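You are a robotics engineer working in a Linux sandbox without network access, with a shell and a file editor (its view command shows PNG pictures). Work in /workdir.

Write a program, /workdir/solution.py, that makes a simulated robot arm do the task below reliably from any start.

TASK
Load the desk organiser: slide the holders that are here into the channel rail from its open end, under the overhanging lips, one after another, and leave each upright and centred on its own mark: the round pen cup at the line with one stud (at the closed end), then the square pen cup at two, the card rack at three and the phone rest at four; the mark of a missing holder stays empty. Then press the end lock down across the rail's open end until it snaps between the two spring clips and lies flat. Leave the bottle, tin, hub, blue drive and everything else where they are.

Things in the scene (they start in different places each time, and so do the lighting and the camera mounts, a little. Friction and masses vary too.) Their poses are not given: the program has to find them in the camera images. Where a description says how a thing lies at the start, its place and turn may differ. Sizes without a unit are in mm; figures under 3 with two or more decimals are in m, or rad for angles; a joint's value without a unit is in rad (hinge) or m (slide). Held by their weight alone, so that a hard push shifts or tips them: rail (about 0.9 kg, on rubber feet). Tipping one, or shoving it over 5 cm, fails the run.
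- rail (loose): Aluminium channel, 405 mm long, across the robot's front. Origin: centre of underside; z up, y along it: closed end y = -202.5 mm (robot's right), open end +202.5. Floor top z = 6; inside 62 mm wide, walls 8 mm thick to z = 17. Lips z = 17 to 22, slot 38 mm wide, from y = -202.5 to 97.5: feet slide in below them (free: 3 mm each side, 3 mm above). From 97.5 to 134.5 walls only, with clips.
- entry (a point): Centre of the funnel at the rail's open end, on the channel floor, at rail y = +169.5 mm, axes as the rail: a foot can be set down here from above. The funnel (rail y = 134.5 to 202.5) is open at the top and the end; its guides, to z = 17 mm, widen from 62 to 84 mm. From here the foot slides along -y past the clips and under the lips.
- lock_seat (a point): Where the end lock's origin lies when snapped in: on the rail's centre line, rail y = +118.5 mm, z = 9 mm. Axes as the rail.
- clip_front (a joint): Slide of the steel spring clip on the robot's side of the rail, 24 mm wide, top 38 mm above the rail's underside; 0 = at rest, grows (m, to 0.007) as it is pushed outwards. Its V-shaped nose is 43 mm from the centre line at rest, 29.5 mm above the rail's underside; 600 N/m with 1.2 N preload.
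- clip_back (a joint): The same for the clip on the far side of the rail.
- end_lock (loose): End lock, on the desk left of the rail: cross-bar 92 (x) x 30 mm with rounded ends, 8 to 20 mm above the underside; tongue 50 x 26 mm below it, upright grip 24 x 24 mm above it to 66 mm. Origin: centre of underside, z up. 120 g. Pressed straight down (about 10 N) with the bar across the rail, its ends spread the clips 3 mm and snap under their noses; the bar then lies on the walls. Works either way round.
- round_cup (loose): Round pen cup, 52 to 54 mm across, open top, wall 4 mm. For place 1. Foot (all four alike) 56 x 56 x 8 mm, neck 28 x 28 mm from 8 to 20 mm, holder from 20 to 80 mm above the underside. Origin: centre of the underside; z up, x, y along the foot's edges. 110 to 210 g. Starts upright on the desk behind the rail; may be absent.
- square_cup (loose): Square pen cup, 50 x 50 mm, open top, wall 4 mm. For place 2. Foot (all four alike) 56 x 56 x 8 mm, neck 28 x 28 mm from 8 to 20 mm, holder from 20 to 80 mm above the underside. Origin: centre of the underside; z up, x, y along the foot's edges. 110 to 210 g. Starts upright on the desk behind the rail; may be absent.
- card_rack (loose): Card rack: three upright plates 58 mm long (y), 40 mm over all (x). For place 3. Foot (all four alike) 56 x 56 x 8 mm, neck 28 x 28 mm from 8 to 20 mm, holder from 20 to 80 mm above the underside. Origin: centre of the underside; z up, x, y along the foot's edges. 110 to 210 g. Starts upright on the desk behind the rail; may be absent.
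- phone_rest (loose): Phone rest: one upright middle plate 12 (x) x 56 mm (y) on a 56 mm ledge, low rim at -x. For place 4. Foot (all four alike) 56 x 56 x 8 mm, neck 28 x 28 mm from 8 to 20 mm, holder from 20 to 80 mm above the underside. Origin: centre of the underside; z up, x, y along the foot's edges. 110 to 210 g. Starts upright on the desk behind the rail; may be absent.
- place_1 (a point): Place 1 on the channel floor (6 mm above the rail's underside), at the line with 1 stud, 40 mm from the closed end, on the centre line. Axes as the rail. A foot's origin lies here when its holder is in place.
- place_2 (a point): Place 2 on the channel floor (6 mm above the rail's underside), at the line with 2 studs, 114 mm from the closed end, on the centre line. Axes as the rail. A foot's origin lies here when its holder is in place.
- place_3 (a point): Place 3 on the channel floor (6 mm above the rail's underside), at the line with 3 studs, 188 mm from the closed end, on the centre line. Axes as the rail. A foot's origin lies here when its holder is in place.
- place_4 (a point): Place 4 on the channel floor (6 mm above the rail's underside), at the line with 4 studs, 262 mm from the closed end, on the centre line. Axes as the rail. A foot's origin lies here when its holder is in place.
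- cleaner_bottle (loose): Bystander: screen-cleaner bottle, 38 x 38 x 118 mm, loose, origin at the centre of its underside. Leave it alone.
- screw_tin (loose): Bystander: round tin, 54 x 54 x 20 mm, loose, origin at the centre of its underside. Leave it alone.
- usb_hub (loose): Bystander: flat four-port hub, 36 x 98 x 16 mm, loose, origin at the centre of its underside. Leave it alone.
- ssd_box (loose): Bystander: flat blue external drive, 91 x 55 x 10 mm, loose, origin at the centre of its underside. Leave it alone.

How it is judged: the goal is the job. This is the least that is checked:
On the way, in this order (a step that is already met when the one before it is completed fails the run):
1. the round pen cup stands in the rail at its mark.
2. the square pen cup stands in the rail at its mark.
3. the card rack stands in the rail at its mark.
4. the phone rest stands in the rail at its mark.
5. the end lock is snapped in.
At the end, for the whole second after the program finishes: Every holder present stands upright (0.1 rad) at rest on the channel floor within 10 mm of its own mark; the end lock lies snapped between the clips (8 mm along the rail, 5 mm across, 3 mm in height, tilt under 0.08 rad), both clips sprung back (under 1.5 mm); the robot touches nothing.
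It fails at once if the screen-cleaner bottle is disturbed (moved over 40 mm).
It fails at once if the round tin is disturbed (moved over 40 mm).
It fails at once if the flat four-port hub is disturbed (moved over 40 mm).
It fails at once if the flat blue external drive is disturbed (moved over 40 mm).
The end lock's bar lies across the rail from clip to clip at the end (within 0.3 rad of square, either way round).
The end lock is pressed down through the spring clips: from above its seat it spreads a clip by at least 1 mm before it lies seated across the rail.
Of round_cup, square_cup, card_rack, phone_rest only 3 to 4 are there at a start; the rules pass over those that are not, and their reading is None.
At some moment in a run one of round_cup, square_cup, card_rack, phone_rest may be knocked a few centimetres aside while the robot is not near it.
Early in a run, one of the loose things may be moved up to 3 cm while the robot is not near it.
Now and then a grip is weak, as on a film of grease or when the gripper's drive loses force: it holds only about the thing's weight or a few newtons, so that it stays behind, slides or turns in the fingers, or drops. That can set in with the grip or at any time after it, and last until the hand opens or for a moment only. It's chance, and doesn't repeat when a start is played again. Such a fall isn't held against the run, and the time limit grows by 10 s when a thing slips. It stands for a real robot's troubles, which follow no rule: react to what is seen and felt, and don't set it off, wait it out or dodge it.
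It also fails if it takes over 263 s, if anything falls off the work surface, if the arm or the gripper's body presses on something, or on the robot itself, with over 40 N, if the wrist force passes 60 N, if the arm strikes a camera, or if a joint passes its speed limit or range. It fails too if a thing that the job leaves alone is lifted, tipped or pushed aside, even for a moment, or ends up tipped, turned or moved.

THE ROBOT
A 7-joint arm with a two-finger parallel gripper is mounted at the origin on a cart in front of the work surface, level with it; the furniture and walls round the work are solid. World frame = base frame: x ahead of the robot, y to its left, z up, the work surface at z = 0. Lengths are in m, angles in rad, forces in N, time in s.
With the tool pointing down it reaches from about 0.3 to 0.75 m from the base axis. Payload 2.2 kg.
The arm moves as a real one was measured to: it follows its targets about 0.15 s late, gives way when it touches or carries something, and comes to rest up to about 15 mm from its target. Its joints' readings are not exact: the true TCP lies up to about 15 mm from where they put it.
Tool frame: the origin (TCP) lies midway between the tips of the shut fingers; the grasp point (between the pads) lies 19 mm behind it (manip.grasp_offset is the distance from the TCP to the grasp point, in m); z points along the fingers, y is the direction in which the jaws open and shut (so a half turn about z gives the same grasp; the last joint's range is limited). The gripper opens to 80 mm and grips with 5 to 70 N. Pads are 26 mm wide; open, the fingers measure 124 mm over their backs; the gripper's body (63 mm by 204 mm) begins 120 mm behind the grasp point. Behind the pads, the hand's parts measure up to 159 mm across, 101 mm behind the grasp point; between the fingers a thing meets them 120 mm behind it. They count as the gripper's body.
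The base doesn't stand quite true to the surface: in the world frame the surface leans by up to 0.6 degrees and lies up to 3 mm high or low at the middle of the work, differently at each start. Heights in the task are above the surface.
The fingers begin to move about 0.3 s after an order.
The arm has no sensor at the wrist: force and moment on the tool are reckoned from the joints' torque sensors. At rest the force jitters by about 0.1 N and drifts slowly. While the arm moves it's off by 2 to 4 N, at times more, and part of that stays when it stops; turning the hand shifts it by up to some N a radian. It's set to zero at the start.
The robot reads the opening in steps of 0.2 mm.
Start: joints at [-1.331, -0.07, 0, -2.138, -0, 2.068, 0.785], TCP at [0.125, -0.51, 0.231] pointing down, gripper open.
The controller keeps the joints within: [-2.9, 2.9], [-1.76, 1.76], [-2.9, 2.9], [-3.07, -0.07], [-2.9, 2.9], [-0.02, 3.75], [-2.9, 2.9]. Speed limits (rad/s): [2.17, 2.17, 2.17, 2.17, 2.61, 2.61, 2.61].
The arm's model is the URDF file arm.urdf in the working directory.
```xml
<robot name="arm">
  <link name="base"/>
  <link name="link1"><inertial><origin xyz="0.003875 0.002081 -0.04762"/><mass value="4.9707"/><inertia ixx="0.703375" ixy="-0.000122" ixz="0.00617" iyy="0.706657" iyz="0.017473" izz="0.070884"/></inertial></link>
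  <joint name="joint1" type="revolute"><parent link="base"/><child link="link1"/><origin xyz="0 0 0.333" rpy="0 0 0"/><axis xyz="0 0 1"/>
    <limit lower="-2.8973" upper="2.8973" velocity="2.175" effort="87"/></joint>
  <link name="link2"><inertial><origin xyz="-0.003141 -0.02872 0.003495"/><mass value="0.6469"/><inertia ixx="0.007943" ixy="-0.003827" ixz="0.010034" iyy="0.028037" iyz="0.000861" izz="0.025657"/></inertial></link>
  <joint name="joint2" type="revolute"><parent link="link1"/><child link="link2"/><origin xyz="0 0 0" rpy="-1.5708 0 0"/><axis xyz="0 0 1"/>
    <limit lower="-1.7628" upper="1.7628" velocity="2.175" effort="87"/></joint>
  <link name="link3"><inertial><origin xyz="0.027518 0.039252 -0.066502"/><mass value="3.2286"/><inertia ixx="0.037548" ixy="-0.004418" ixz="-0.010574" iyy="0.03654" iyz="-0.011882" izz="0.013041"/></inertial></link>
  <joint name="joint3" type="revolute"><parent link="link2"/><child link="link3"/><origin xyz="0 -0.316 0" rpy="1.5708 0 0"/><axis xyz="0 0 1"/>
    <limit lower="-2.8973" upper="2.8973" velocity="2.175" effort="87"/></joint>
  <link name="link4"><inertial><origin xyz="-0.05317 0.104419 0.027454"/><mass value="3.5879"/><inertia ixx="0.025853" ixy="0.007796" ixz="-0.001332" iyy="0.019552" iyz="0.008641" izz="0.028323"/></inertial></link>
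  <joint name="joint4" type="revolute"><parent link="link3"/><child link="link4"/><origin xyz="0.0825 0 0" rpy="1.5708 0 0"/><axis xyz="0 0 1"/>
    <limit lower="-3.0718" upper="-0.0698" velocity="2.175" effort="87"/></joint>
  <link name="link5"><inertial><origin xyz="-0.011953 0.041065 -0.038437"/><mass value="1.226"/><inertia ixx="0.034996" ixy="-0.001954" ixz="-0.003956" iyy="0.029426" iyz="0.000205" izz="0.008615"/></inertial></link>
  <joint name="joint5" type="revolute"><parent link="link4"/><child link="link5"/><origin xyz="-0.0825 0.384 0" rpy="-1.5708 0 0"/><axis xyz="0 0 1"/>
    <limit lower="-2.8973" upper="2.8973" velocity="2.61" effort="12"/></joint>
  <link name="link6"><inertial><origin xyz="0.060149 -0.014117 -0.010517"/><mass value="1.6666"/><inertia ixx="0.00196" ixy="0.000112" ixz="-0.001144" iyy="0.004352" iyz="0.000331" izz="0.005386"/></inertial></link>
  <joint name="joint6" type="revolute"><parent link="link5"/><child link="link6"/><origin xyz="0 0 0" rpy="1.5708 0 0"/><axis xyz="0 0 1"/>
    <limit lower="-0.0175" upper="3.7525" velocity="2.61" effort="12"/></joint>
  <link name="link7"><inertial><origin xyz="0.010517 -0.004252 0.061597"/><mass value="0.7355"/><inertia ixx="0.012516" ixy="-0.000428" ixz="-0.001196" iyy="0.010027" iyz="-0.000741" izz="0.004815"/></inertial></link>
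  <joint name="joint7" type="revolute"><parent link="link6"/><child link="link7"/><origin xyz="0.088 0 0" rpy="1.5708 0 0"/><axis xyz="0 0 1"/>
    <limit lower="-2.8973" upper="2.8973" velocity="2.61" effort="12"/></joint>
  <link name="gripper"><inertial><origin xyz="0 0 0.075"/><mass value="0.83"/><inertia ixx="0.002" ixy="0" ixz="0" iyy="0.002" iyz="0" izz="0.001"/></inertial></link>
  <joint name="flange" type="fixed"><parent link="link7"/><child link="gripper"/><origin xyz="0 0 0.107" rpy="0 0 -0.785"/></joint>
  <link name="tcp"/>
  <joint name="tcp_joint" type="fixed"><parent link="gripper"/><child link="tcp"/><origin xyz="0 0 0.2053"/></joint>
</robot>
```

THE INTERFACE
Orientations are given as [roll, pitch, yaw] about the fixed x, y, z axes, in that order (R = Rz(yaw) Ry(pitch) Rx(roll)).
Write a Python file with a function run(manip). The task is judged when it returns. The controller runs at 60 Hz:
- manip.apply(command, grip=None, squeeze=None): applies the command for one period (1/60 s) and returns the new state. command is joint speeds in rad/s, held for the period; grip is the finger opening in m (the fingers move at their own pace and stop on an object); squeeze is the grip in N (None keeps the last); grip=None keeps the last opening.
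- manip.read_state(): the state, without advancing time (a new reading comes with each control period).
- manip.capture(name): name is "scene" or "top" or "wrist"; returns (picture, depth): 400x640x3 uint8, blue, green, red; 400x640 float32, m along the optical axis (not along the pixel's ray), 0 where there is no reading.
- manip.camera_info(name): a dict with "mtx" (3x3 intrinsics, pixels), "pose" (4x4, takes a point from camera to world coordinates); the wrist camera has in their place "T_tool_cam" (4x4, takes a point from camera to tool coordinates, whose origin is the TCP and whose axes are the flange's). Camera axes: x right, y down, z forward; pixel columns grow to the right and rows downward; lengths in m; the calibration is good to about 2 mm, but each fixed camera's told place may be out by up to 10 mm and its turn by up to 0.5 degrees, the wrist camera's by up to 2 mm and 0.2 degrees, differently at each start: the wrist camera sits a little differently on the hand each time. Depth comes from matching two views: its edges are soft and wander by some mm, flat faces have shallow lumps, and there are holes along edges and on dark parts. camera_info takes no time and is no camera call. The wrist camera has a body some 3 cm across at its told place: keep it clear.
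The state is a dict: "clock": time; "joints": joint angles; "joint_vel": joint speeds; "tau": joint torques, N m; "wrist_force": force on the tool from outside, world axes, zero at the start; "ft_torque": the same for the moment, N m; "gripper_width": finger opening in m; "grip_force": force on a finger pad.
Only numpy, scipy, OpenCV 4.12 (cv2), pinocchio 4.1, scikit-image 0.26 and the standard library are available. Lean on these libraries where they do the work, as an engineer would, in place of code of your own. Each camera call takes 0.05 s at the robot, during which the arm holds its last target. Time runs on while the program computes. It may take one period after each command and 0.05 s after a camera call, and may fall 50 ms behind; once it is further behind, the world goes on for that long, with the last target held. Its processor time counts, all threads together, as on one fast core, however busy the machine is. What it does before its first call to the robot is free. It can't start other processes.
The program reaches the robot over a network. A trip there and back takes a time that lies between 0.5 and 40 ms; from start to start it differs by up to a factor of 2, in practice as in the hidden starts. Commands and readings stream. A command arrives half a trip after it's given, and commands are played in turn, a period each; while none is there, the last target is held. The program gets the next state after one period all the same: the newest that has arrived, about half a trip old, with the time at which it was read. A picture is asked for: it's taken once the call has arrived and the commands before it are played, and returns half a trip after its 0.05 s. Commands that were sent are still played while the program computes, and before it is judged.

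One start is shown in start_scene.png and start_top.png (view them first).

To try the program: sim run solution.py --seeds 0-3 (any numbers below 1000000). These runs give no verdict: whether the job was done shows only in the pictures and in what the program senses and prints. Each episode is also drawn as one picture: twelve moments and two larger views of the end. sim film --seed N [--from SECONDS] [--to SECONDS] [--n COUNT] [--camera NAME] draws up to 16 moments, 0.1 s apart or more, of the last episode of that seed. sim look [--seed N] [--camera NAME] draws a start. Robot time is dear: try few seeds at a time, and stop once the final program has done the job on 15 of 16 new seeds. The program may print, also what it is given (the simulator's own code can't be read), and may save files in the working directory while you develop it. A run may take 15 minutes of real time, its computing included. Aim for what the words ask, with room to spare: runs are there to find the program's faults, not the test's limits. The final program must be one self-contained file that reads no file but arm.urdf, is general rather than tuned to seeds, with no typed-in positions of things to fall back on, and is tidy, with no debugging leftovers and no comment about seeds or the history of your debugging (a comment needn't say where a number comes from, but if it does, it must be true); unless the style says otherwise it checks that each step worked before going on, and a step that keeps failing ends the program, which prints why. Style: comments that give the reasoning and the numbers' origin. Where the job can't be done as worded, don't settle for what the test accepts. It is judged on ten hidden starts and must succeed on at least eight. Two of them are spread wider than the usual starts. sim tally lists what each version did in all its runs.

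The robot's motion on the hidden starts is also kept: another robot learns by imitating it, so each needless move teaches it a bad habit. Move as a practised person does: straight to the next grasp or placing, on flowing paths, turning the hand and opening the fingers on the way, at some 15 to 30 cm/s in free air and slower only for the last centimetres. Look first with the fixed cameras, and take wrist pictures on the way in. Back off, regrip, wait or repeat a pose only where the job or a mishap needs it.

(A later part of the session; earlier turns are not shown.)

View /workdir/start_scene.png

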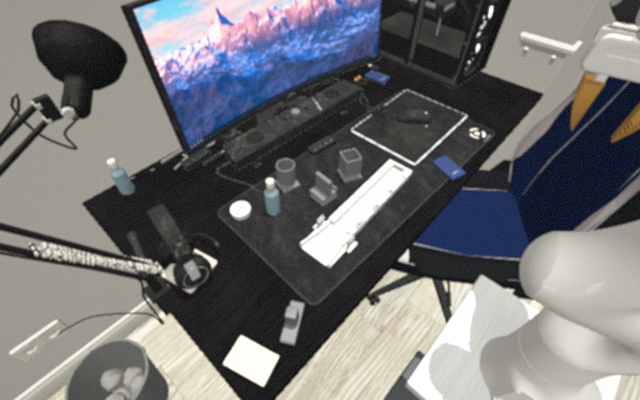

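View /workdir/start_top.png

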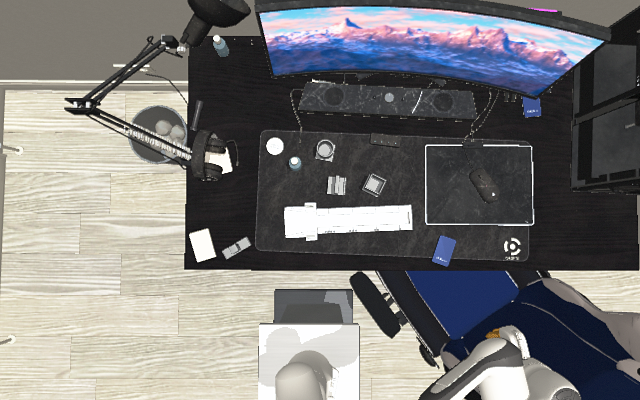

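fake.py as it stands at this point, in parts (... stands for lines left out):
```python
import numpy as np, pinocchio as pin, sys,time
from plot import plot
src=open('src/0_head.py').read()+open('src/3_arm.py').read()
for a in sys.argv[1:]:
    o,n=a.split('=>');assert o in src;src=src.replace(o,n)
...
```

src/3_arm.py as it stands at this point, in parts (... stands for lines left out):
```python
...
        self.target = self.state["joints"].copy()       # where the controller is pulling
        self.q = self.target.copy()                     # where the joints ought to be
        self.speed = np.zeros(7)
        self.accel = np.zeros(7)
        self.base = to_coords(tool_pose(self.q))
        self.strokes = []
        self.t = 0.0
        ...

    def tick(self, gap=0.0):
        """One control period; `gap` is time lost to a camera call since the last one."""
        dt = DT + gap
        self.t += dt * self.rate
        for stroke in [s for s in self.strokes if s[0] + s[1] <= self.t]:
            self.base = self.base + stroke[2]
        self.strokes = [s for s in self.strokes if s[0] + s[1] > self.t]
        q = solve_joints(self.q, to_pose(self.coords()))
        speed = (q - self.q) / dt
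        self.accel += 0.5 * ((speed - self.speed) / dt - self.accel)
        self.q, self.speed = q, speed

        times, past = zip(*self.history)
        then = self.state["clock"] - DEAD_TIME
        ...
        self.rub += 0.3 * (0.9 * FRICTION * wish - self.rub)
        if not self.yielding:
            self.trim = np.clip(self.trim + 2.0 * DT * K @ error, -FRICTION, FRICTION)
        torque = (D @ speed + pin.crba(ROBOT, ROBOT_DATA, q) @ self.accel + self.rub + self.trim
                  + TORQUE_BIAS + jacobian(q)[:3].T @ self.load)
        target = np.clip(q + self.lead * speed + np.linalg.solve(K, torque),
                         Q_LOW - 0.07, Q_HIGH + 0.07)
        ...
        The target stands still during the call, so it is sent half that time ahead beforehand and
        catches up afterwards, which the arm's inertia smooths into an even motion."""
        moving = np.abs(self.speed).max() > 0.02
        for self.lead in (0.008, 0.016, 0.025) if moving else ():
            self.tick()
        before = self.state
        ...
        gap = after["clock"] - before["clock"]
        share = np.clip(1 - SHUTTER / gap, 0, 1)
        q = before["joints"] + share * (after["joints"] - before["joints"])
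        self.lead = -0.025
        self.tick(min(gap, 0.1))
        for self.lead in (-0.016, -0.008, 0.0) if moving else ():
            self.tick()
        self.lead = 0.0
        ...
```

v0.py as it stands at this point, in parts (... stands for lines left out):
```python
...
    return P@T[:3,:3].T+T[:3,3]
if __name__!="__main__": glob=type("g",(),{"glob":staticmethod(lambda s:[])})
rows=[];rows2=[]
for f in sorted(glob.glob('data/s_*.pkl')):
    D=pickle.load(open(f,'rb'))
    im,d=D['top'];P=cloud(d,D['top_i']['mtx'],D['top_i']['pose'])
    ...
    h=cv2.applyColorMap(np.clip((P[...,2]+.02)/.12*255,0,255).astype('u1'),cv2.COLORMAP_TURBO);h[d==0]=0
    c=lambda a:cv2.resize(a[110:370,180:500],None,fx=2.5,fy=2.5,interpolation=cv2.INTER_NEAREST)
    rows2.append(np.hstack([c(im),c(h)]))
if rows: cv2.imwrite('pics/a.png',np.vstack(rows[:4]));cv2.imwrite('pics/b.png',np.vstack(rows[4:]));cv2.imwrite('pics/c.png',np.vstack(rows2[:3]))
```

```bash
cd /workdir; python3 - <<'E'
s=open('src/3_arm.py').read()
s=s.replace('''        q = solve_joints(self.q, to_pose(self.coords()))
        speed = (q - self.q) / dt
        self.accel += 0.5 * ((speed - self.speed) / dt - self.accel)
        self.q, self.speed = q, speed
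''','''        self.q = q = solve_joints(self.q, to_pose(self.coords()))
        h = 0.04
        early, late = (solve_joints(q, to_pose(self.coords(k * h * self.rate))) for k in (-1, 1))
        self.speed = speed = (late - early) / (2 * h)
        accel = (late - 2 * q + early) / h ** 2
''').replace("        self.accel = np.zeros(7)\n","").replace("self.accel","accel").replace("0.06 * accel + 5 * error","0.04 * accel + 8 * error").replace("self.rub + self.trim\n                  +","self.rub + self.trim\n                  + 0.4 * K @ error +")
s=s.replace("(0.008, 0.016, 0.025)","(0.011, 0.022, 0.033)").replace("self.lead = -0.025","self.lead = -0.022").replace("(-0.016, -0.008, 0.0)","(-0.011,)").replace("        dt = DT + gap\n        self.t += dt * self.rate","        self.t += (DT + gap) * self.rate")
open('src/3_arm.py','w').write(s)
E
python3 fake.py "RAMP = 0.45=>RAMP = 0.55";python3 fake.py
cat > src/1_models.py <<'E'
# ----------------------------------------------------------------------------- shapes of the parts

def box(x, y, z, yaw=0.0):
    """A box given by its (from, to) ranges in mm, then turned about the part's z axis."""
    low, high = np.array([x, y, z], float).T * MM
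    return pose(rot=turn("z", yaw)) @ pose((low + high) / 2), (high - low) / 2


def centred(dx, dy, z):
    return box((-dx / 2, dx / 2), (-dy / 2, dy / 2), z)


def both_sides(x, y, z):
    return [box(x, y, z), box((-x[1], -x[0]), y, z)]


def ring(across, sides, z):
    """The 4 mm wall of a cup."""
    half = across / 2 * np.tan(np.pi / sides)
    return [box((across / 2 - 4, across / 2), (-half, half), z, 2 * np.pi * k / sides)
            for k in range(sides)]


class Shape:
    """A part as a union of boxes: its faces (for fitting) and points on them (for checking)."""

    def __init__(self, boxes):
        faces, dots, normals = [], [], []
        for frame, half in boxes:
            for axis in range(3):
                for side in (-1, 1):
                    order = [(axis + 1) % 3, (axis + 2) % 3, axis]
                    axes = frame[:3, order].T * side
                    centre = frame[:3, 3] + axes[2] * half[axis]
                    size = half[order[:2]]
                    counts = np.ceil(size / (0.8 * MM)).astype(int)
                    u, v = np.meshgrid(*[((np.arange(n) + 0.5) * 2 / n - 1) * s
                                         for n, s in zip(counts, size)])
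                    grid = centre + np.c_[u.ravel(), v.ravel()] @ axes[:2]
                    outside = grid + 0.3 * MM * axes[2]
                    bare = ~np.any([(np.abs(carry(inv(f), outside)) < h + 0.1 * MM).all(1)
                                    for f, h in boxes], axis=0)
                    if bare.mean() > 0.05:
                        faces.append((centre, axes, np.r_[size, 0]))
                        dots.append(grid[bare])
                        normals.append(np.tile(axes[2], (bare.sum(), 1)))
        self.centres, self.axes, self.sizes = map(np.array, zip(*faces))
        self.dots = np.vstack(dots)
        some = np.random.default_rng(0).permutation(len(self.dots))[:2500]
        self.probes, self.probe_normals = self.dots[some], np.vstack(normals)[some]
        self.low, self.high = self.dots.min(0), self.dots.max(0)
        self.middle = (self.low + self.high) / 2

    def contains(self, points, margin):
        return ((points > self.low - margin) & (points < self.high + margin)).all(1)


def funnel_guide(side):
    slant = np.arctan2(11, 68)
    frame = pose(np.array([side * 39.5, 168.5, 11.5]) * MM, turn("z", -side * slant))
    return frame, np.array([3, 34, 5.5]) * MM


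# Sizes are the task's; those it leaves out (cup floors, plate and ledge thickness, the rail's base
# plates and end wall) were measured in wrist-camera point clouds.
FOOT = [centred(56, 56, (0, 8)), centred(28, 28, (8, 20))]
SHAPES = {
    "rail": Shape([centred(78, 405, (0, 6)), box((-48, 48), (134.5, 202.5), (0, 6)),
                   box((-60, 60), (101, 136), (0, 6)), box((-31, 31), (-202.5, -194.5), (6, 22)),
                   *both_sides((31, 39), (-202.5, 134.5), (6, 17)),
                   *both_sides((19, 39), (-202.5, 97.5), (17, 22)),
                   *both_sides((48, 51), (106.5, 130.5), (6, 38)),
                   *both_sides((44, 48), (106.5, 130.5), (27, 32)),
                   funnel_guide(-1), funnel_guide(1)]),
    "round cup": Shape(FOOT + ring(52, 16, (20, 80)) + [centred(40, 40, (20, 26))]),
    "square cup": Shape(FOOT + ring(50, 4, (20, 80)) + [centred(50, 50, (20, 24))]),
    "card rack": Shape(FOOT + [centred(40, 58, (20, 26)), centred(4, 58, (26, 80)),
                               *both_sides((16, 20), (-29, 29), (26, 80))]),
    "phone rest": Shape(FOOT + [centred(56, 56, (20, 28)), centred(12, 56, (28, 80)),
                                box((-28, -23), (-28, 28), (28, 38))]),
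    "end lock": Shape([centred(50, 26, (0, 8)), centred(90, 30, (8, 20)),
                       centred(24, 24, (20, 66))]),
}
RAIL, LOCK = "rail", "end lock"
HOLDERS = ["round cup", "square cup", "card rack", "phone rest"]
# The smallest turn about z after which a part looks the same.
SYMMETRY = {"round cup": np.pi / 2, "square cup": np.pi / 2, "card rack": np.pi,
            "phone rest": 2 * np.pi, LOCK: np.pi}


E
cat > src/2_vision.py <<'E'
# --------------------------------------------------------------------------------------- vision

class View:
    """One depth picture as a cloud of points."""

    def __init__(self, depth, mtx, camera, noise):
        self.mtx, self.noise = mtx, noise
        # A pixel on a soft edge lies in mid-air between two surfaces: give it to the nearer of
        # them, which leaves the outline where it was.
        kernel = np.ones((3, 3), np.uint8)
        far = cv2.dilate(depth, kernel)
        near = cv2.erode(np.where(depth > 0, depth, np.float32(9)), kernel)
        edge = (far - near > 0.03 * depth) & (depth > 0)
        self.depth = np.where(edge, np.where(depth - near < far - depth, near, far), depth)
        self.edge = cv2.dilate(edge.astype(np.uint8), kernel) > 0
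        self.usable = self.depth > 0
        u = (np.arange(depth.shape[1], dtype=np.float32) - np.float32(mtx[0, 2])) / np.float32(mtx[0, 0])
        v = (np.arange(depth.shape[0], dtype=np.float32) - np.float32(mtx[1, 2])) / np.float32(mtx[1, 1])
        self.local = cv2.merge([self.depth * u, self.depth * v[:, None], self.depth])
        self.camera = camera

    def seen_from(self, frame, window=np.s_[:, :]):
        return cv2.transform(np.ascontiguousarray(self.local[window]), (inv(frame) @ self.camera)[:3])

    def points(self, stride=1):
        window = np.s_[::stride, ::stride]
        return self.seen_from(np.eye(4), window)[self.usable[window]]

    def hide_fingers(self, tool, width):
        x, y, z = cv2.split(self.seen_from(tool))
        y = np.abs(y) - np.float32(width / 2)
        finger = (np.abs(x) < 17 * MM) & (z < 3 * MM) & (y > -1.5 * MM) & (y < 10 * MM - 0.5 * z)
        finger = (finger | (z < -0.09)) & self.usable
        self.usable &= cv2.dilate(finger.astype(np.uint8), np.ones((5, 5), np.uint8)) == 0

    def project(self, points):
        """Row, column and depth of world points, and which of them fall in the picture."""
        p = carry(inv(self.camera), points)
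        uv = np.rint(p[:, :2] / np.maximum(p[:, 2:], 0.01) * np.diag(self.mtx)[:2] + self.mtx[:2, 2])
        size = np.array(self.depth.shape[::-1])
        inside = ((uv >= 0) & (uv < size)).all(1)
        col, row = np.clip(uv, 0, size - 1).astype(int).T
        return row, col, p[:, 2], inside

    def around(self, shape, T, margin):
        """The points in a part's padded bounding box, and which of them lie by an edge."""
        corners = np.stack(np.meshgrid(*zip(shape.low - margin, shape.high + margin)), -1)
        row, col, _, _ = self.project(carry(T, corners.reshape(-1, 3)))
        window = np.s_[row.min():row.max() + 1, col.min():col.max() + 1]
        p = self.seen_from(T, window)
        keep = (cv2.inRange(p, shape.low - margin, shape.high + margin) > 0) & self.usable[window]
        return carry(T, p[keep]), self.edge[window][keep]

    def support(self, shape, T):
        """How many of a part's probe points the picture confirms at this pose, and their share of
        those it could confirm.  Hidden ones count neither way; seeing through one counts against."""
        probes = carry(T, shape.probes)
        rays = self.camera[:3, 3] - probes
        facing = ((shape.probe_normals @ T[:3, :3].T) * rays).sum(1) > 0.15 * np.linalg.norm(rays, axis=1)
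        row, col, depth, inside = self.project(probes[facing])
        beyond = (self.depth[row, col] - depth)[inside & self.usable[row, col]]
        slack = 3 * MM + 3 * self.noise
        confirmed = (np.abs(beyond) < slack).sum()
        return confirmed, confirmed / max((beyond > -slack).sum(), 1)


def fit_plane(points, start):
    """The frame (z up) of the plane most of the points lie on, from a first guess of its height."""
    A, coef = np.c_[points[:, :2], np.ones(len(points))], np.array([0, 0, start])
    for band in np.array([20, 10, 6, 4, 3]) * MM:
        on = np.abs(A @ coef - points[:, 2]) < band
        coef = np.linalg.lstsq(A[on], points[on, 2], rcond=None)[0]
    return pose((0, 0, coef[2]), swing(UP, np.r_[-coef[:2], 1]))


def fit(shape, view, T, reach, others=(), floor=None, tilt_weight=0.0, count=900):
    """Refine a part's pose by iterated closest points, from a guess up to `reach` out.

    Points below the frame `floor` and on the `others` (shape, pose) are left out."""
    points, by_edge = view.around(shape, T, reach)
    keep = np.ones(len(points), bool)
    if floor is not None:
        keep &= (points - floor[:3, 3]) @ floor[:3, 2] > 3 * MM + view.noise
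    # Outlines fix the position sideways but hold few of the points, so they get half the sample.
    picked = np.concatenate([group[np.random.default_rng(0).permutation(len(group))[:count // 2]]
                             for group in map(np.flatnonzero, (keep & by_edge, keep & ~by_edge))])
    points = points[picked]
    for other, at in others:
        points = points[~other.contains(carry(inv(at), points), 3 * MM)]
    if len(points) < 40:
        return T

    pivot = pose(carry(inv(T), points).mean(0))
    tilted = np.zeros(6)
    for scale in np.r_[np.geomspace(reach / 2, 1.5 * view.noise, 7), [1.5 * view.noise] * 5]:
        to_part = inv(T)
        p, eye = carry(to_part, points), carry(to_part, view.camera[:3, 3])
        front = ((eye - shape.centres) * shape.axes[:, 2]).sum(1) > 0
        axes, sizes = shape.axes[front], shape.sizes[front].ravel()
        # Every point in every face's frame; what sticks out of the face is the residual.
        local = p @ axes.reshape(-1, 3).T - np.einsum("fij,fj->fi", axes, shape.centres[front]).ravel()
        gaps = (local - np.clip(local, -sizes, sizes)).reshape(len(p), -1, 3)
        squares = np.einsum("nfi,nfi->nf", gaps, gaps)
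        face, index = squares.argmin(1), np.arange(len(p))
        weight = 1 / (1 + squares[index, face] / (2 * scale) ** 2) ** 2
        gap = gaps[index, face]
        who, axis = np.nonzero(gap)
        n = axes[face[who], axis]
        J = np.c_[n, np.cross(p[who] - pivot[:3, 3], n)]
        # The damping keeps a direction the picture says nothing about where it was.
        prior = np.array([0, 0, 0, 1, 1, 0]) * tilt_weight
        H = J.T * weight[who] @ J + np.diag(prior + np.array([1, 1, 1, 1e-3, 1e-3, 1e-3]))
        step = np.linalg.solve(H, J.T @ (weight[who] * gap[who, axis]) - prior * tilted)
        tilted += step
        T = T @ pivot @ pose(step[:3], pin.exp3(step[3:])) @ inv(pivot)
    return T


CELL = 3 * MM


def splat(points, corner, size):
    """The greatest height in each cell of a grid; -1 where there is no point."""
    grid = np.full(size, -1, np.float32)
    cell = np.floor((points[:, :2] - corner) / CELL).astype(int)
    inside = ((cell >= 0) & (cell < size)).all(1)
    np.maximum.at(grid, tuple(cell[inside].T), points[inside, 2].astype(np.float32))
    return grid


def soften(grid):
    return cv2.GaussianBlur(grid, (0, 0), 0.9)


def templates(name, postures, yaws):
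    """A part resting on the desk, seen from above: (pose about the middle, heights, footprint)."""
    shape, made = SHAPES[name], []
    for posture in postures:
        for yaw in yaws:
            T = pose(rot=turn("z", yaw) @ posture) @ pose(-shape.middle)
            T[2, 3] -= carry(T, shape.dots)[:, 2].min()
            dots = carry(T, shape.dots)
            half = np.ceil(np.abs(dots[:, :2]).max(0) / CELL).astype(int) + 3
            grid = splat(dots, -half * CELL, 2 * half)
            footprint = cv2.dilate((grid > 0).astype(np.float32), np.ones((5, 5), np.uint8))
            made.append((T, soften(np.maximum(grid, 0)), footprint))
    return made


ON_A_SIDE = [turn("z", 0) @ turn("x", np.pi / 2) @ turn("z", k * np.pi / 2) for k in range(4)]
UPRIGHT = {name: templates(name, [np.eye(3)], np.arange(0, period - 0.01, np.pi / 18))
           for name, period in SYMMETRY.items()}
LYING = {name: templates(name, ON_A_SIDE[:round(period / (np.pi / 2))], np.arange(24) * np.pi / 12)
         for name, period in SYMMETRY.items()}
# The rail lies across the robot's front with its open end to the left, give or take 40 degrees.
UPRIGHT[RAIL] = templates(RAIL, [np.eye(3)], np.radians(np.arange(-40, 41, 2.5)))


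class HeightMap:
    """Points as heights over the desk, in which parts are looked for by their templates."""

    def __init__(self, points, desk, low, high):
        self.desk, self.corner = desk, np.array(low)
        grid = splat(carry(inv(desk), points), self.corner,
                     np.ceil((np.array(high) - low) / CELL).astype(int))
        known = (grid > -1).astype(np.float32)
        cover = soften(known)
        self.known = (cover > 0.3).astype(np.float32)
        self.heights = soften(np.clip(grid, -5 * MM, 0.15) * known) / np.maximum(cover, 0.3) * self.known

    def cell(self, xy):
        return np.rint((np.asarray(xy) - self.corner) / CELL).astype(int)

    def search(self, choices, xy, radius, ceiling=1.0):
        """The best of the templates within `radius` of a place: (misfit, pose).

        The misfit is the squared height error over the template's own squared height: near 0 for
        the right part, 1 for bare desk.  Anything above `ceiling` is taken as bare desk."""
        pad = max(max(t.shape) for _, t, _ in choices) // 2 + int(radius / CELL) + 1
        start = np.maximum(self.cell(xy) - pad, 0)
        window = tuple(slice(a, b) for a, b in zip(start, np.maximum(self.cell(xy) + pad, 0)))
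        heights, known = self.heights[window], self.known[window]
        heights = heights * (heights < ceiling)
        best = (np.inf, None)
        for T, model, footprint in choices:
            if np.less(heights.shape, model.shape).any():
                continue
            expected, common, found = (cv2.matchTemplate(a, b, cv2.TM_CCORR) for a, b in (
                (known, model ** 2), (heights, model), (heights ** 2, footprint)))
            # What is hidden costs a little, so that a part is not "found" where nothing is seen.
            whole = (model ** 2).sum()
            misfit = (expected - 2 * common + found + 0.1 * (whole - expected)) / (0.9 * expected + 0.1 * whole)
            spot = np.array(np.unravel_index(misfit.argmin(), misfit.shape))
            if misfit.min() < best[0]:
                middle = self.corner + (start + spot + np.array(model.shape) / 2) * CELL
                best = (misfit.min(), self.desk @ pose(np.r_[middle, 0]) @ T)
        return best

    def foot_turned(self, T):
        """A round cup's pose, turned to match the four corners of the foot that show around it."""
        centre = carry(inv(self.desk), T[:3, 3])[:2]
        cells = np.argwhere((self.known > 0) & (self.heights < 12 * MM))
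        d = self.corner + (cells + 0.5) * CELL - centre
        near = np.abs(np.hypot(*d.T) - 35 * MM) < 4 * MM
        if near.sum() < 15:
            return T
        angle = 4 * np.arctan2(d[near, 1], d[near, 0])
        a, b, _ = np.linalg.lstsq(np.c_[np.cos(angle), np.sin(angle), np.ones(len(angle))],
                                  self.heights[tuple(cells[near].T)], rcond=None)[0]
        corner = np.arctan2(b, a) / 4
        return T @ pose(rot=turn("z", wrap(corner + np.pi / 4 - heading(T), np.pi / 2)))


E
cat > t1.py <<'E'
import pickle,glob,time
t0=time.time()
exec(''.join(open(f).read() for f in sorted(glob.glob('src/[0-3]*.py'))))
print('load',time.time()-t0)
np.set_printoptions(precision=1,suppress=True,linewidth=200)
def show(T): return np.r_[T[:3,3]*1e3,np.degrees(pin.rpy.matrixToRpy(T[:3,:3]))]
ims=[]
for f in sorted(glob.glob('data/s_*.pkl')):
    D=pickle.load(open(f,'rb'));print(f);V={};R={};t0=time.time()
    for n,noise in(('top',.002),('scene',.0012)):
        v=View(D[n][1],D[n+'_i']['mtx'],D[n+'_i']['pose'],noise);P=v.points(4);P=P[(abs(P[:,0]-.55)<.2)&(abs(P[:,1]+.05)<.4)&(abs(P[:,2])<.04)]
        v.camera=inv(fit_plane(P,np.median(P[:,2])))@v.camera;V[n]=v
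        H=HeightMap(v.points(),np.eye(4),(.27,-.55),(.85,.47))
        m,T=H.search(UPRIGHT[RAIL],(.5,0),.3,.04);T2=fit(SHAPES[RAIL],v,T,.012,floor=np.eye(4),tilt_weight=10);R[n]=T2
        print(n,round(m,2),show(T),show(T2),v.support(SHAPES[RAIL],T2))
    V['scene'].camera=R['top']@inv(R['scene'])@V['scene'].camera
    print(time.time()-t0)
    for nm,P in (('top',V['top'].points()),('both',np.vstack([v.points() for v in V.values()]))):
      H=HeightMap(P,np.eye(4),(.27,-.55),(.85,.47));t0=time.time()
      for name in SYMMETRY:
        m,T=H.search(UPRIGHT[name],(.55,0),.6)
        if name=='round cup':T=H.foot_turned(T)
        T2=fit(SHAPES[name],V['scene'],T,.01,floor=np.eye(4),tilt_weight=10)
        print('  ',nm,name,round(m,3),show(T)[[0,1,5]],show(T2),'%d %.2f'%V['scene'].support(SHAPES[name],T2),[round(float(H.search(UPRIGHT[o],T[:2,3],.012)[0]),2) for o in SYMMETRY])
    ims.append(cv2.resize(cv2.applyColorMap(np.clip(H.heights[::-1,::-1]/.1*255,0,255).astype('u1'),cv2.COLORMAP_TURBO),None,fx=2.4,fy=2.4))
cv2.imwrite('pics/b.png',np.vstack([np.hstack(ims[i:i+2]) for i in range(0,8,2)]))
E
OMP_NUM_THREADS=1 python3 t1.py
```

View /workdir/pics/b.png

```text
1.15 0.06 slide max [1.35 1.68 1.64] rms [0.38 0.81 0.59] rot [0.0013 0.0077 0.0024] all [3.8 3.9 2.6]
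0.85 0.09 slide max [1.1  1.63 0.85] rms [0.34 0.7  0.35] rot [0.0007 0.0029 0.0015] all [2.6 2.7 2.7]
1 0.078 slide max [0.87 1.16 1.35] rms [0.31 0.42 0.41] rot [0.0006 0.0057 0.004 ] all [2.  2.4 2.5]
1.15 0.06 slide max [1.32 1.57 1.63] rms [0.38 0.79 0.58] rot [0.0012 0.0076 0.0022] all [3.9 3.4 2.5]
0.85 0.09 slide max [0.89 1.6  0.91] rms [0.34 0.63 0.37] rot [0.0006 0.0029 0.0014] all [3.  3.2 3. ]
1 0.078 slide max [0.8  1.23 1.13] rms [0.29 0.42 0.37] rot [0.0006 0.0057 0.0045] all [2.3 2.2 2.7]
load 1.0582270622253418
data/s_1799223580387104083.pkl
top 0.06 [459.  -82.    0.    0.    0.   -7.5] [459.2 -77.5   2.1   0.    0.   -6.7] (np.int64(712), np.float64(0.9258777633289987))
scene 0.09 [444.  -82.    0.    0.    0.   -7.5] [445.3 -83.8   0.1   0.1  -0.   -6.8] (np.int64(920), np.float64(0.9426229508196722))
0.23528170585632324
   top round cup 0.083 [ 582.  -124.    23.4] [ 581.1 -117.1    0.7   -0.     0.    21.1] 591 0.88 [0.08, 0.17, 0.25, 0.29, 0.41]
   top square cup 0.081 [ 543. -262.   30.] [ 544.3 -255.2   -1.    -0.     0.    29.7] 419 0.87 [0.19, 0.08, 0.24, 0.27, 0.4]
   top card rack 0.087 [720. -64.  40.] [715.5 -59.6   0.7   0.   -0.   38.5] 362 0.85 [0.36, 0.35, 0.09, 0.25, 0.54]
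   top phone rest 0.035 [639.  50. -60.] [637.8  54.6   1.6   0.    0.  -64. ] 759 0.90 [0.36, 0.38, 0.22, 0.03, 0.33]
   top end lock 0.044 [519. 302. 170.] [514.4 301.4   1.4  -0.    0.  177.1] 537 0.86 [0.55, 0.56, 0.42, 0.33, 0.04]
   both round cup 0.229 [ 582.  -118.    13.9] [ 581.3 -117.     0.8    0.     0.    16. ] 609 0.89 [0.23, 0.21, 0.29, 0.33, 0.45]
   both square cup 0.206 [ 582. -121.   40.] [ 581.5 -117.3    0.7   -0.     0.    30.2] 334 0.69 [0.23, 0.21, 0.29, 0.33, 0.45]
   both card rack 0.174 [717. -61.  40.] [715.4 -59.6   0.7   0.   -0.   38.4] 370 0.84 [0.51, 0.49, 0.17, 0.34, 0.6]
   both phone rest 0.057 [636.  53. -60.] [637.9  54.6   1.6   0.    0.  -64.1] 758 0.90 [0.46, 0.47, 0.3, 0.06, 0.4]
   both end lock 0.042 [516. 302. 170.] [514.4 301.4   1.4   0.    0.  177.1] 537 0.86 [0.58, 0.55, 0.42, 0.28, 0.04]
data/s_1799223580435953298.pkl
top 0.07 [465. -49.   0.   0.   0.  -5.] [466.5 -50.1   1.5   0.1  -0.   -5.2] (np.int64(695), np.float64(0.9120734908136483))
scene 0.08 [453. -43.   0.   0.   0.  -5.] [454.3 -42.8   0.7   0.1  -0.   -5.3] (np.int64(951), np.float64(0.9519519519519519))
0.22035574913024902
   top round cup 0.093 [603.  -88.   19.3] [599.3 -86.9  -1.    0.   -0.   26.8] 604 0.85 [0.09, 0.19, 0.22, 0.28, 0.39]
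   top square cup 0.07 [ 642. -247.   80.] [ 642.6 -249.2   -1.5   -0.     0.    80.8] 668 0.91 [0.11, 0.07, 0.24, 0.33, 0.43]
   top card rack 0.066 [ 552. -181.    0.] [ 551.7 -184.6   -0.6    0.     0.    -2.2] 641 0.91 [0.27, 0.31, 0.07, 0.23, 0.39]
   top phone rest 0.036 [624.  71. 180.] [623.9  69.5   0.7  -0.    0.  175.3] 754 0.91 [0.4, 0.41, 0.25, 0.04, 0.33]
   top end lock 0.045 [453. 275.  20.] [452.9 273.2   0.3   0.    0.   20.9] 999 0.93 [0.6, 0.61, 0.47, 0.35, 0.04]
   both round cup 0.111 [600. -88.  17.] [599.3 -86.9  -1.    0.   -0.   23.2] 613 0.86 [0.11, 0.13, 0.25, 0.34, 0.47]
   both square cup 0.117 [ 642. -250.   80.] [ 642.6 -249.2   -1.5   -0.     0.    81. ] 669 0.91 [0.24, 0.12, 0.35, 0.34, 0.52]
   both card rack 0.171 [ 552. -184.  170.] [ 551.7 -184.5   -0.6   -0.    -0.   177.7] 661 0.92 [0.4, 0.4, 0.17, 0.28, 0.59]
   both phone rest 0.03 [624.  71. 180.] [623.9  69.5   0.7  -0.    0.  175.3] 754 0.91 [0.46, 0.45, 0.29, 0.03, 0.36]
   both end lock 0.037 [450. 275.  20.] [452.9 273.2   0.3   0.    0.   20.9] 999 0.93 [0.56, 0.58, 0.45, 0.33, 0.04]
data/s_1799223580493946550.pkl
top 0.1 [477.   35.    0.    0.   -0.    7.5] [477.3  35.5   2.   -0.    0.    6.7] (np.int64(686), np.float64(0.9050131926121372))
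scene 0.06 [492.   17.    0.    0.   -0.    7.5] [491.1  17.5   1.2   0.   -0.    6.4] (np.int64(958), np.float64(0.9657258064516129))
0.22352266311645508
   top round cup 0.09 [603.   62.    5.8] [600.2  66.5   0.9  -0.    0.   -5.7] 640 0.92 [0.09, 0.19, 0.24, 0.27, 0.37]
   top square cup 0.186 [603.  65.  10.] [599.5  67.1   0.7   0.    0.    2.5] 445 0.53 [0.09, 0.19, 0.24, 0.27, 0.37]
   top card rack 0.095 [ 645. -136.   50.] [ 642.4 -131.     1.    -0.    -0.    49.8] 214 0.76 [0.32, 0.36, 0.09, 0.23, 0.43]
   top phone rest 0.04 [ 567. -280.   40.] [ 571.1 -274.7   -1.2    0.     0.    43.3] 609 0.87 [0.36, 0.42, 0.23, 0.04, 0.35]
   top end lock 0.096 [501. 326. 110.] [496.1 329.2   0.8  -0.    0.  110.1] 1074 0.95 [0.68, 0.69, 0.55, 0.39, 0.1]
   both round cup 0.154 [600.   65.    0.8] [600.2  66.5   0.9  -0.    0.   -6.7] 636 0.93 [0.15, 0.19, 0.29, 0.37, 0.51]
   both square cup 0.189 [600.  65.  50.] [600.5  66.5   0.8   0.    0.   48.8] 347 0.71 [0.15, 0.19, 0.29, 0.37, 0.51]
   both card rack 0.104 [ 642. -130.   50.] [ 642.3 -130.9    0.9    0.    -0.    49.8] 217 0.77 [0.4, 0.37, 0.1, 0.27, 0.51]
   both phone rest 0.066 [ 567. -277.   40.] [ 571.1 -274.7   -1.2    0.     0.    43.2] 608 0.87 [0.42, 0.45, 0.25, 0.07, 0.43]
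   both end lock 0.042 [495. 329. 110.] [496.  329.1   0.7  -0.    0.  110.1] 1076 0.95 [0.62, 0.62, 0.45, 0.32, 0.04]
data/s_1799223580543339315.pkl
top 0.08 [492. -34.   0.   0.  -0.   0.] [491.6 -32.4   1.6   0.    0.    0.9] (np.int64(696), np.float64(0.93048128342246))
scene 0.06 [495.  -22.    0.    0.   -0.    2.5] [495.6 -24.1   1.2   0.1  -0.    1.5] (np.int64(937), np.float64(0.9580777096114519))
0.21331000328063965
   top round cup 0.127 [ 648.  -226.    46.2] [ 645.9 -222.1   -2.4    0.    -0.    46.8] 536 0.90 [0.13, 0.23, 0.23, 0.29, 0.36]
   top square cup 0.229 [ 648. -226.   60.] [ 645.7 -222.9   -2.     0.    -0.    50.6] 364 0.72 [0.13, 0.23, 0.23, 0.29, 0.36]
   top card rack 0.075 [ 579. -313.   20.] [ 572.6 -310.9   -1.8    0.     0.    14.4] 534 0.76 [0.29, 0.29, 0.08, 0.21, 0.4]
   top phone rest 0.034 [663.  74. 100.] [660.7  73.    0.6  -0.    0.  100. ] 790 0.95 [0.39, 0.4, 0.23, 0.03, 0.29]
   top end lock 0.07 [612. 206. 140.] [613.6 202.5  -1.1   0.    0.  134.5] 893 0.90 [0.62, 0.65, 0.51, 0.39, 0.07]
   both round cup 0.172 [ 648.  -223.    43.6] [ 645.9 -222.    -2.4    0.    -0.    44.8] 538 0.91 [0.17, 0.21, 0.26, 0.36, 0.43]
   both square cup 0.206 [ 648. -223.   40.] [ 645.2 -223.2   -2.     0.    -0.    40.2] 338 0.72 [0.17, 0.21, 0.26, 0.36, 0.43]
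   both card rack 0.187 [ 576. -310.   20.] [ 572.6 -310.9   -1.8    0.     0.    14.4] 533 0.75 [0.4, 0.36, 0.19, 0.3, 0.51]
   both phone rest 0.044 [660.  74. 100.] [660.7  73.    0.6  -0.    0.  100. ] 790 0.95 [0.48, 0.47, 0.28, 0.04, 0.33]
   both end lock 0.027 [612. 203. 130.] [613.5 202.4  -1.1   0.    0.  134.5] 890 0.90 [0.6, 0.62, 0.47, 0.35, 0.03]
data/s_1799223586248519876.pkl
top 0.07 [438. -46.   0.   0.   0.  -5.] [437.6 -46.1   1.8   0.   -0.   -4.3] (np.int64(704), np.float64(0.927536231884058))
scene 0.09 [444. -46.   0.   0.   0.  -5.] [443.4 -50.4   1.4   0.   -0.   -3.8] (np.int64(938), np.float64(0.9660144181256437))
0.2174830436706543
   top round cup 0.116 [543.  -94.   29.6] [541.3 -88.9  -0.6   0.    0.   24.1] 598 0.94 [0.12, 0.18, 0.25, 0.3, 0.4]
   top square cup 0.139 [ 609. -244.   50.] [ 606.2 -239.8   -2.     0.     0.    43.5] 431 0.92 [0.29, 0.14, 0.21, 0.27, 0.39]
   top card rack 0.208 [ 609. -244.   50.] [ 608.6 -242.3   -1.8    0.     0.    45.4] 250 0.66 [0.29, 0.14, 0.21, 0.27, 0.39]
   top phone rest 0.042 [ 633. -124.   90.] [ 634.5 -117.9   -0.7    0.     0.    93.6] 725 0.92 [0.38, 0.41, 0.24, 0.04, 0.29]
   top end lock 0.054 [510. 335. 170.] [509.7 340.6   0.4  -0.    0.  165.2] 522 0.83 [0.56, 0.61, 0.42, 0.31, 0.05]
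   both round cup 0.14 [540.  -91.   17.4] [541.4 -89.   -0.4   0.    0.   18.9] 632 0.93 [0.14, 0.18, 0.31, 0.34, 0.48]
   both square cup 0.185 [540. -91.  20.] [542.  -88.8  -0.5   0.    0.   18.4] 438 0.57 [0.14, 0.18, 0.31, 0.34, 0.48]
   both card rack 0.273 [ 633. -121.  120.] [ 634.7 -119.6    0.8    0.    -0.   123. ] 265 0.44 [0.44, 0.46, 0.27, 0.04, 0.33]
   both phone rest 0.038 [ 633. -121.  -90.] [ 634.4 -117.9   -0.6   -0.    -0.   -86.1] 717 0.87 [0.44, 0.46, 0.27, 0.04, 0.33]
   both end lock 0.047 [510. 338. 170.] [509.7 340.6   0.4  -0.    0.  165.2] 522 0.83 [0.56, 0.58, 0.41, 0.28, 0.05]
data/s_1799223586369167072.pkl
top 0.1 [459. -97.   0.   0.   0.  -5.] [457.2 -99.1   1.6   0.   -0.   -6.7] (np.int64(703), np.float64(0.9082687338501292))
scene 0.07 [ 462. -103.    0.    0.    0.   -5.] [ 463.  -103.4    0.5    0.    -0.    -5.3] (np.int64(923), np.float64(0.9389623601220752))
0.21500849723815918
   top round cup 0.151 [594.  68.  93.] [593.2  68.5  -0.2   0.   -0.   85.7] 514 0.81 [0.15, 0.08, 0.25, 0.3, 0.4]
   top square cup 0.076 [594.  68.  80.] [593.5  67.6  -0.1   0.   -0.   73.3] 652 0.86 [0.15, 0.08, 0.25, 0.3, 0.4]
   top card rack 0.092 [624. -58. 100.] [623.2 -56.2  -0.5   0.   -0.   97.5] 607 0.91 [0.32, 0.35, 0.09, 0.22, 0.35]
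   top phone rest 0.046 [ 657. -229. -150.] [ 652.6 -228.4    0.4    0.    -0.  -150.7] 438 0.87 [0.39, 0.41, 0.25, 0.05, 0.34]
   top end lock 0.044 [462. 281.  20.] [465.7 279.4   1.1  -0.   -0.   15.4] 1005 0.94 [0.5, 0.5, 0.4, 0.26, 0.04]
   both round cup 0.204 [594.   68.   -2.3] [593.3  68.2   0.2  -0.    0.  -11.2] 535 0.80 [0.2, 0.06, 0.34, 0.33, 0.47]
   both square cup 0.064 [594.  68.  70.] [593.5  67.6  -0.1   0.   -0.   73.3] 651 0.86 [0.2, 0.06, 0.34, 0.33, 0.47]
   both card rack 0.154 [624. -55. 100.] [623.2 -56.2  -0.5   0.   -0.   97.5] 607 0.91 [0.45, 0.44, 0.15, 0.27, 0.53]
   both phone rest 0.037 [ 654. -226. -150.] [ 652.5 -228.3    0.3    0.    -0.  -150.6] 440 0.87 [0.41, 0.42, 0.25, 0.04, 0.4]
   both end lock 0.028 [462. 281.  20.] [465.7 279.4   1.1  -0.   -0.   15.4] 1005 0.94 [0.59, 0.58, 0.45, 0.32, 0.03]
data/s_1799223586373515835.pkl
top 0.11 [450.  -82.    0.    0.    0.   -2.5] [451.9 -82.3   1.6   0.   -0.   -1.2] (np.int64(688), np.float64(0.8923476005188068))
scene 0.09 [456. -73.   0.   0.  -0.   0.] [458.3 -74.    0.5   0.1   0.   -1.1] (np.int64(939), np.float64(0.9611054247697032))
0.2179555892944336
   top round cup 0.108 [ 693.  -187.    10.6] [ 692.  -190.    -1.5    0.     0.     9.9] 595 0.90 [0.11, 0.1, 0.21, 0.31, 0.4]
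   top square cup 0.095 [ 693. -190.   10.] [ 692.4 -190.3   -1.4    0.     0.     5.3] 681 0.90 [0.11, 0.1, 0.21, 0.31, 0.4]
   top card rack 0.097 [ 561. -115.   60.] [ 559.9 -114.6   -0.5    0.    -0.    59.6] 628 0.81 [0.29, 0.31, 0.1, 0.24, 0.41]
   top phone rest 0.236 [ 561. -115.   60.] [ 557.8 -117.6    0.9    0.    -0.    60.4] 478 0.66 [0.29, 0.31, 0.1, 0.24, 0.41]
   top end lock 0.056 [528. 344.  70.] [529.6 343.    0.9   0.    0.   63.3] 857 0.97 [0.61, 0.63, 0.49, 0.34, 0.06]
   both round cup 0.117 [597.   -7.   79.6] [597.7  -7.6   0.9   0.    0.   78.2] 599 0.90 [0.12, 0.16, 0.26, 0.38, 0.48]
   both square cup 0.111 [ 693. -190.   10.] [ 692.4 -190.3   -1.4    0.     0.     5.3] 681 0.90 [0.19, 0.11, 0.28, 0.33, 0.49]
   both card rack 0.068 [ 561. -115.   60.] [ 559.9 -114.6   -0.5    0.    -0.    59.6] 628 0.81 [0.41, 0.37, 0.07, 0.28, 0.55]
   both phone rest 0.278 [ 561. -112.   60.] [ 564.8 -104.4   -0.1    0.     0.    63.8] 460 0.55 [0.41, 0.37, 0.07, 0.28, 0.55]
   both end lock 0.031 [528. 344.  60.] [529.5 343.1   0.9   0.    0.   63. ] 860 0.97 [0.58, 0.59, 0.44, 0.3, 0.03]
data/s_1799223586781022267.pkl
top 0.08 [459. -46.   0.   0.   0.  -5.] [459.2 -42.3   1.8   0.    0.   -6.9] (np.int64(690), np.float64(0.9249329758713136))
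scene 0.12 [447.  -43.    0.    0.    0.   -7.5] [449.  -44.2   0.8   0.1  -0.   -6.2] (np.int64(955), np.float64(0.955955955955956))
0.2132565975189209
   top round cup 0.082 [663.  -22.   20.9] [660.4 -21.7   0.5   0.    0.   23.9] 618 0.87 [0.08, 0.18, 0.24, 0.27, 0.34]
   top square cup 0.117 [630. 107.  60.] [627.9 105.8   1.    0.    0.   58.6] 473 0.95 [0.23, 0.12, 0.21, 0.26, 0.41]
   top card rack 0.211 [630. 104. 150.] [624.6 108.7   0.   -0.   -0.  150. ] 352 0.52 [0.23, 0.12, 0.21, 0.27, 0.41]
   top phone rest 0.078 [ 540. -313.    0.] [ 534.1 -307.9   -0.6   -0.     0.     0.7] 720 0.86 [0.44, 0.47, 0.26, 0.08, 0.37]
   top end lock 0.046 [588. 200. 160.] [593.3 200.7  -0.2   0.   -0.  163.3] 522 0.89 [0.61, 0.64, 0.49, 0.38, 0.05]
   both round cup 0.085 [660.  -22.   33.9] [660.2 -22.    0.6   0.    0.   29. ] 612 0.87 [0.08, 0.14, 0.28, 0.35, 0.45]
   both square cup 0.061 [627. 107.  60.] [627.8 105.8   1.    0.    0.   58.6] 472 0.95 [0.25, 0.06, 0.32, 0.32, 0.5]
   both card rack 0.277 [660. -22.  60.] [662.  -24.1   0.7   0.    0.   55.3] 155 0.63 [0.08, 0.14, 0.28, 0.35, 0.45]
   both phone rest 0.071 [ 537. -310. -170.] [ 534.  -307.9   -0.7    0.    -0.  -179.6] 766 0.91 [0.49, 0.48, 0.28, 0.07, 0.34]
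   both end lock 0.037 [591. 200. 160.] [593.3 200.7  -0.2   0.   -0.  163.3] 523 0.89 [0.58, 0.59, 0.45, 0.33, 0.04]
```

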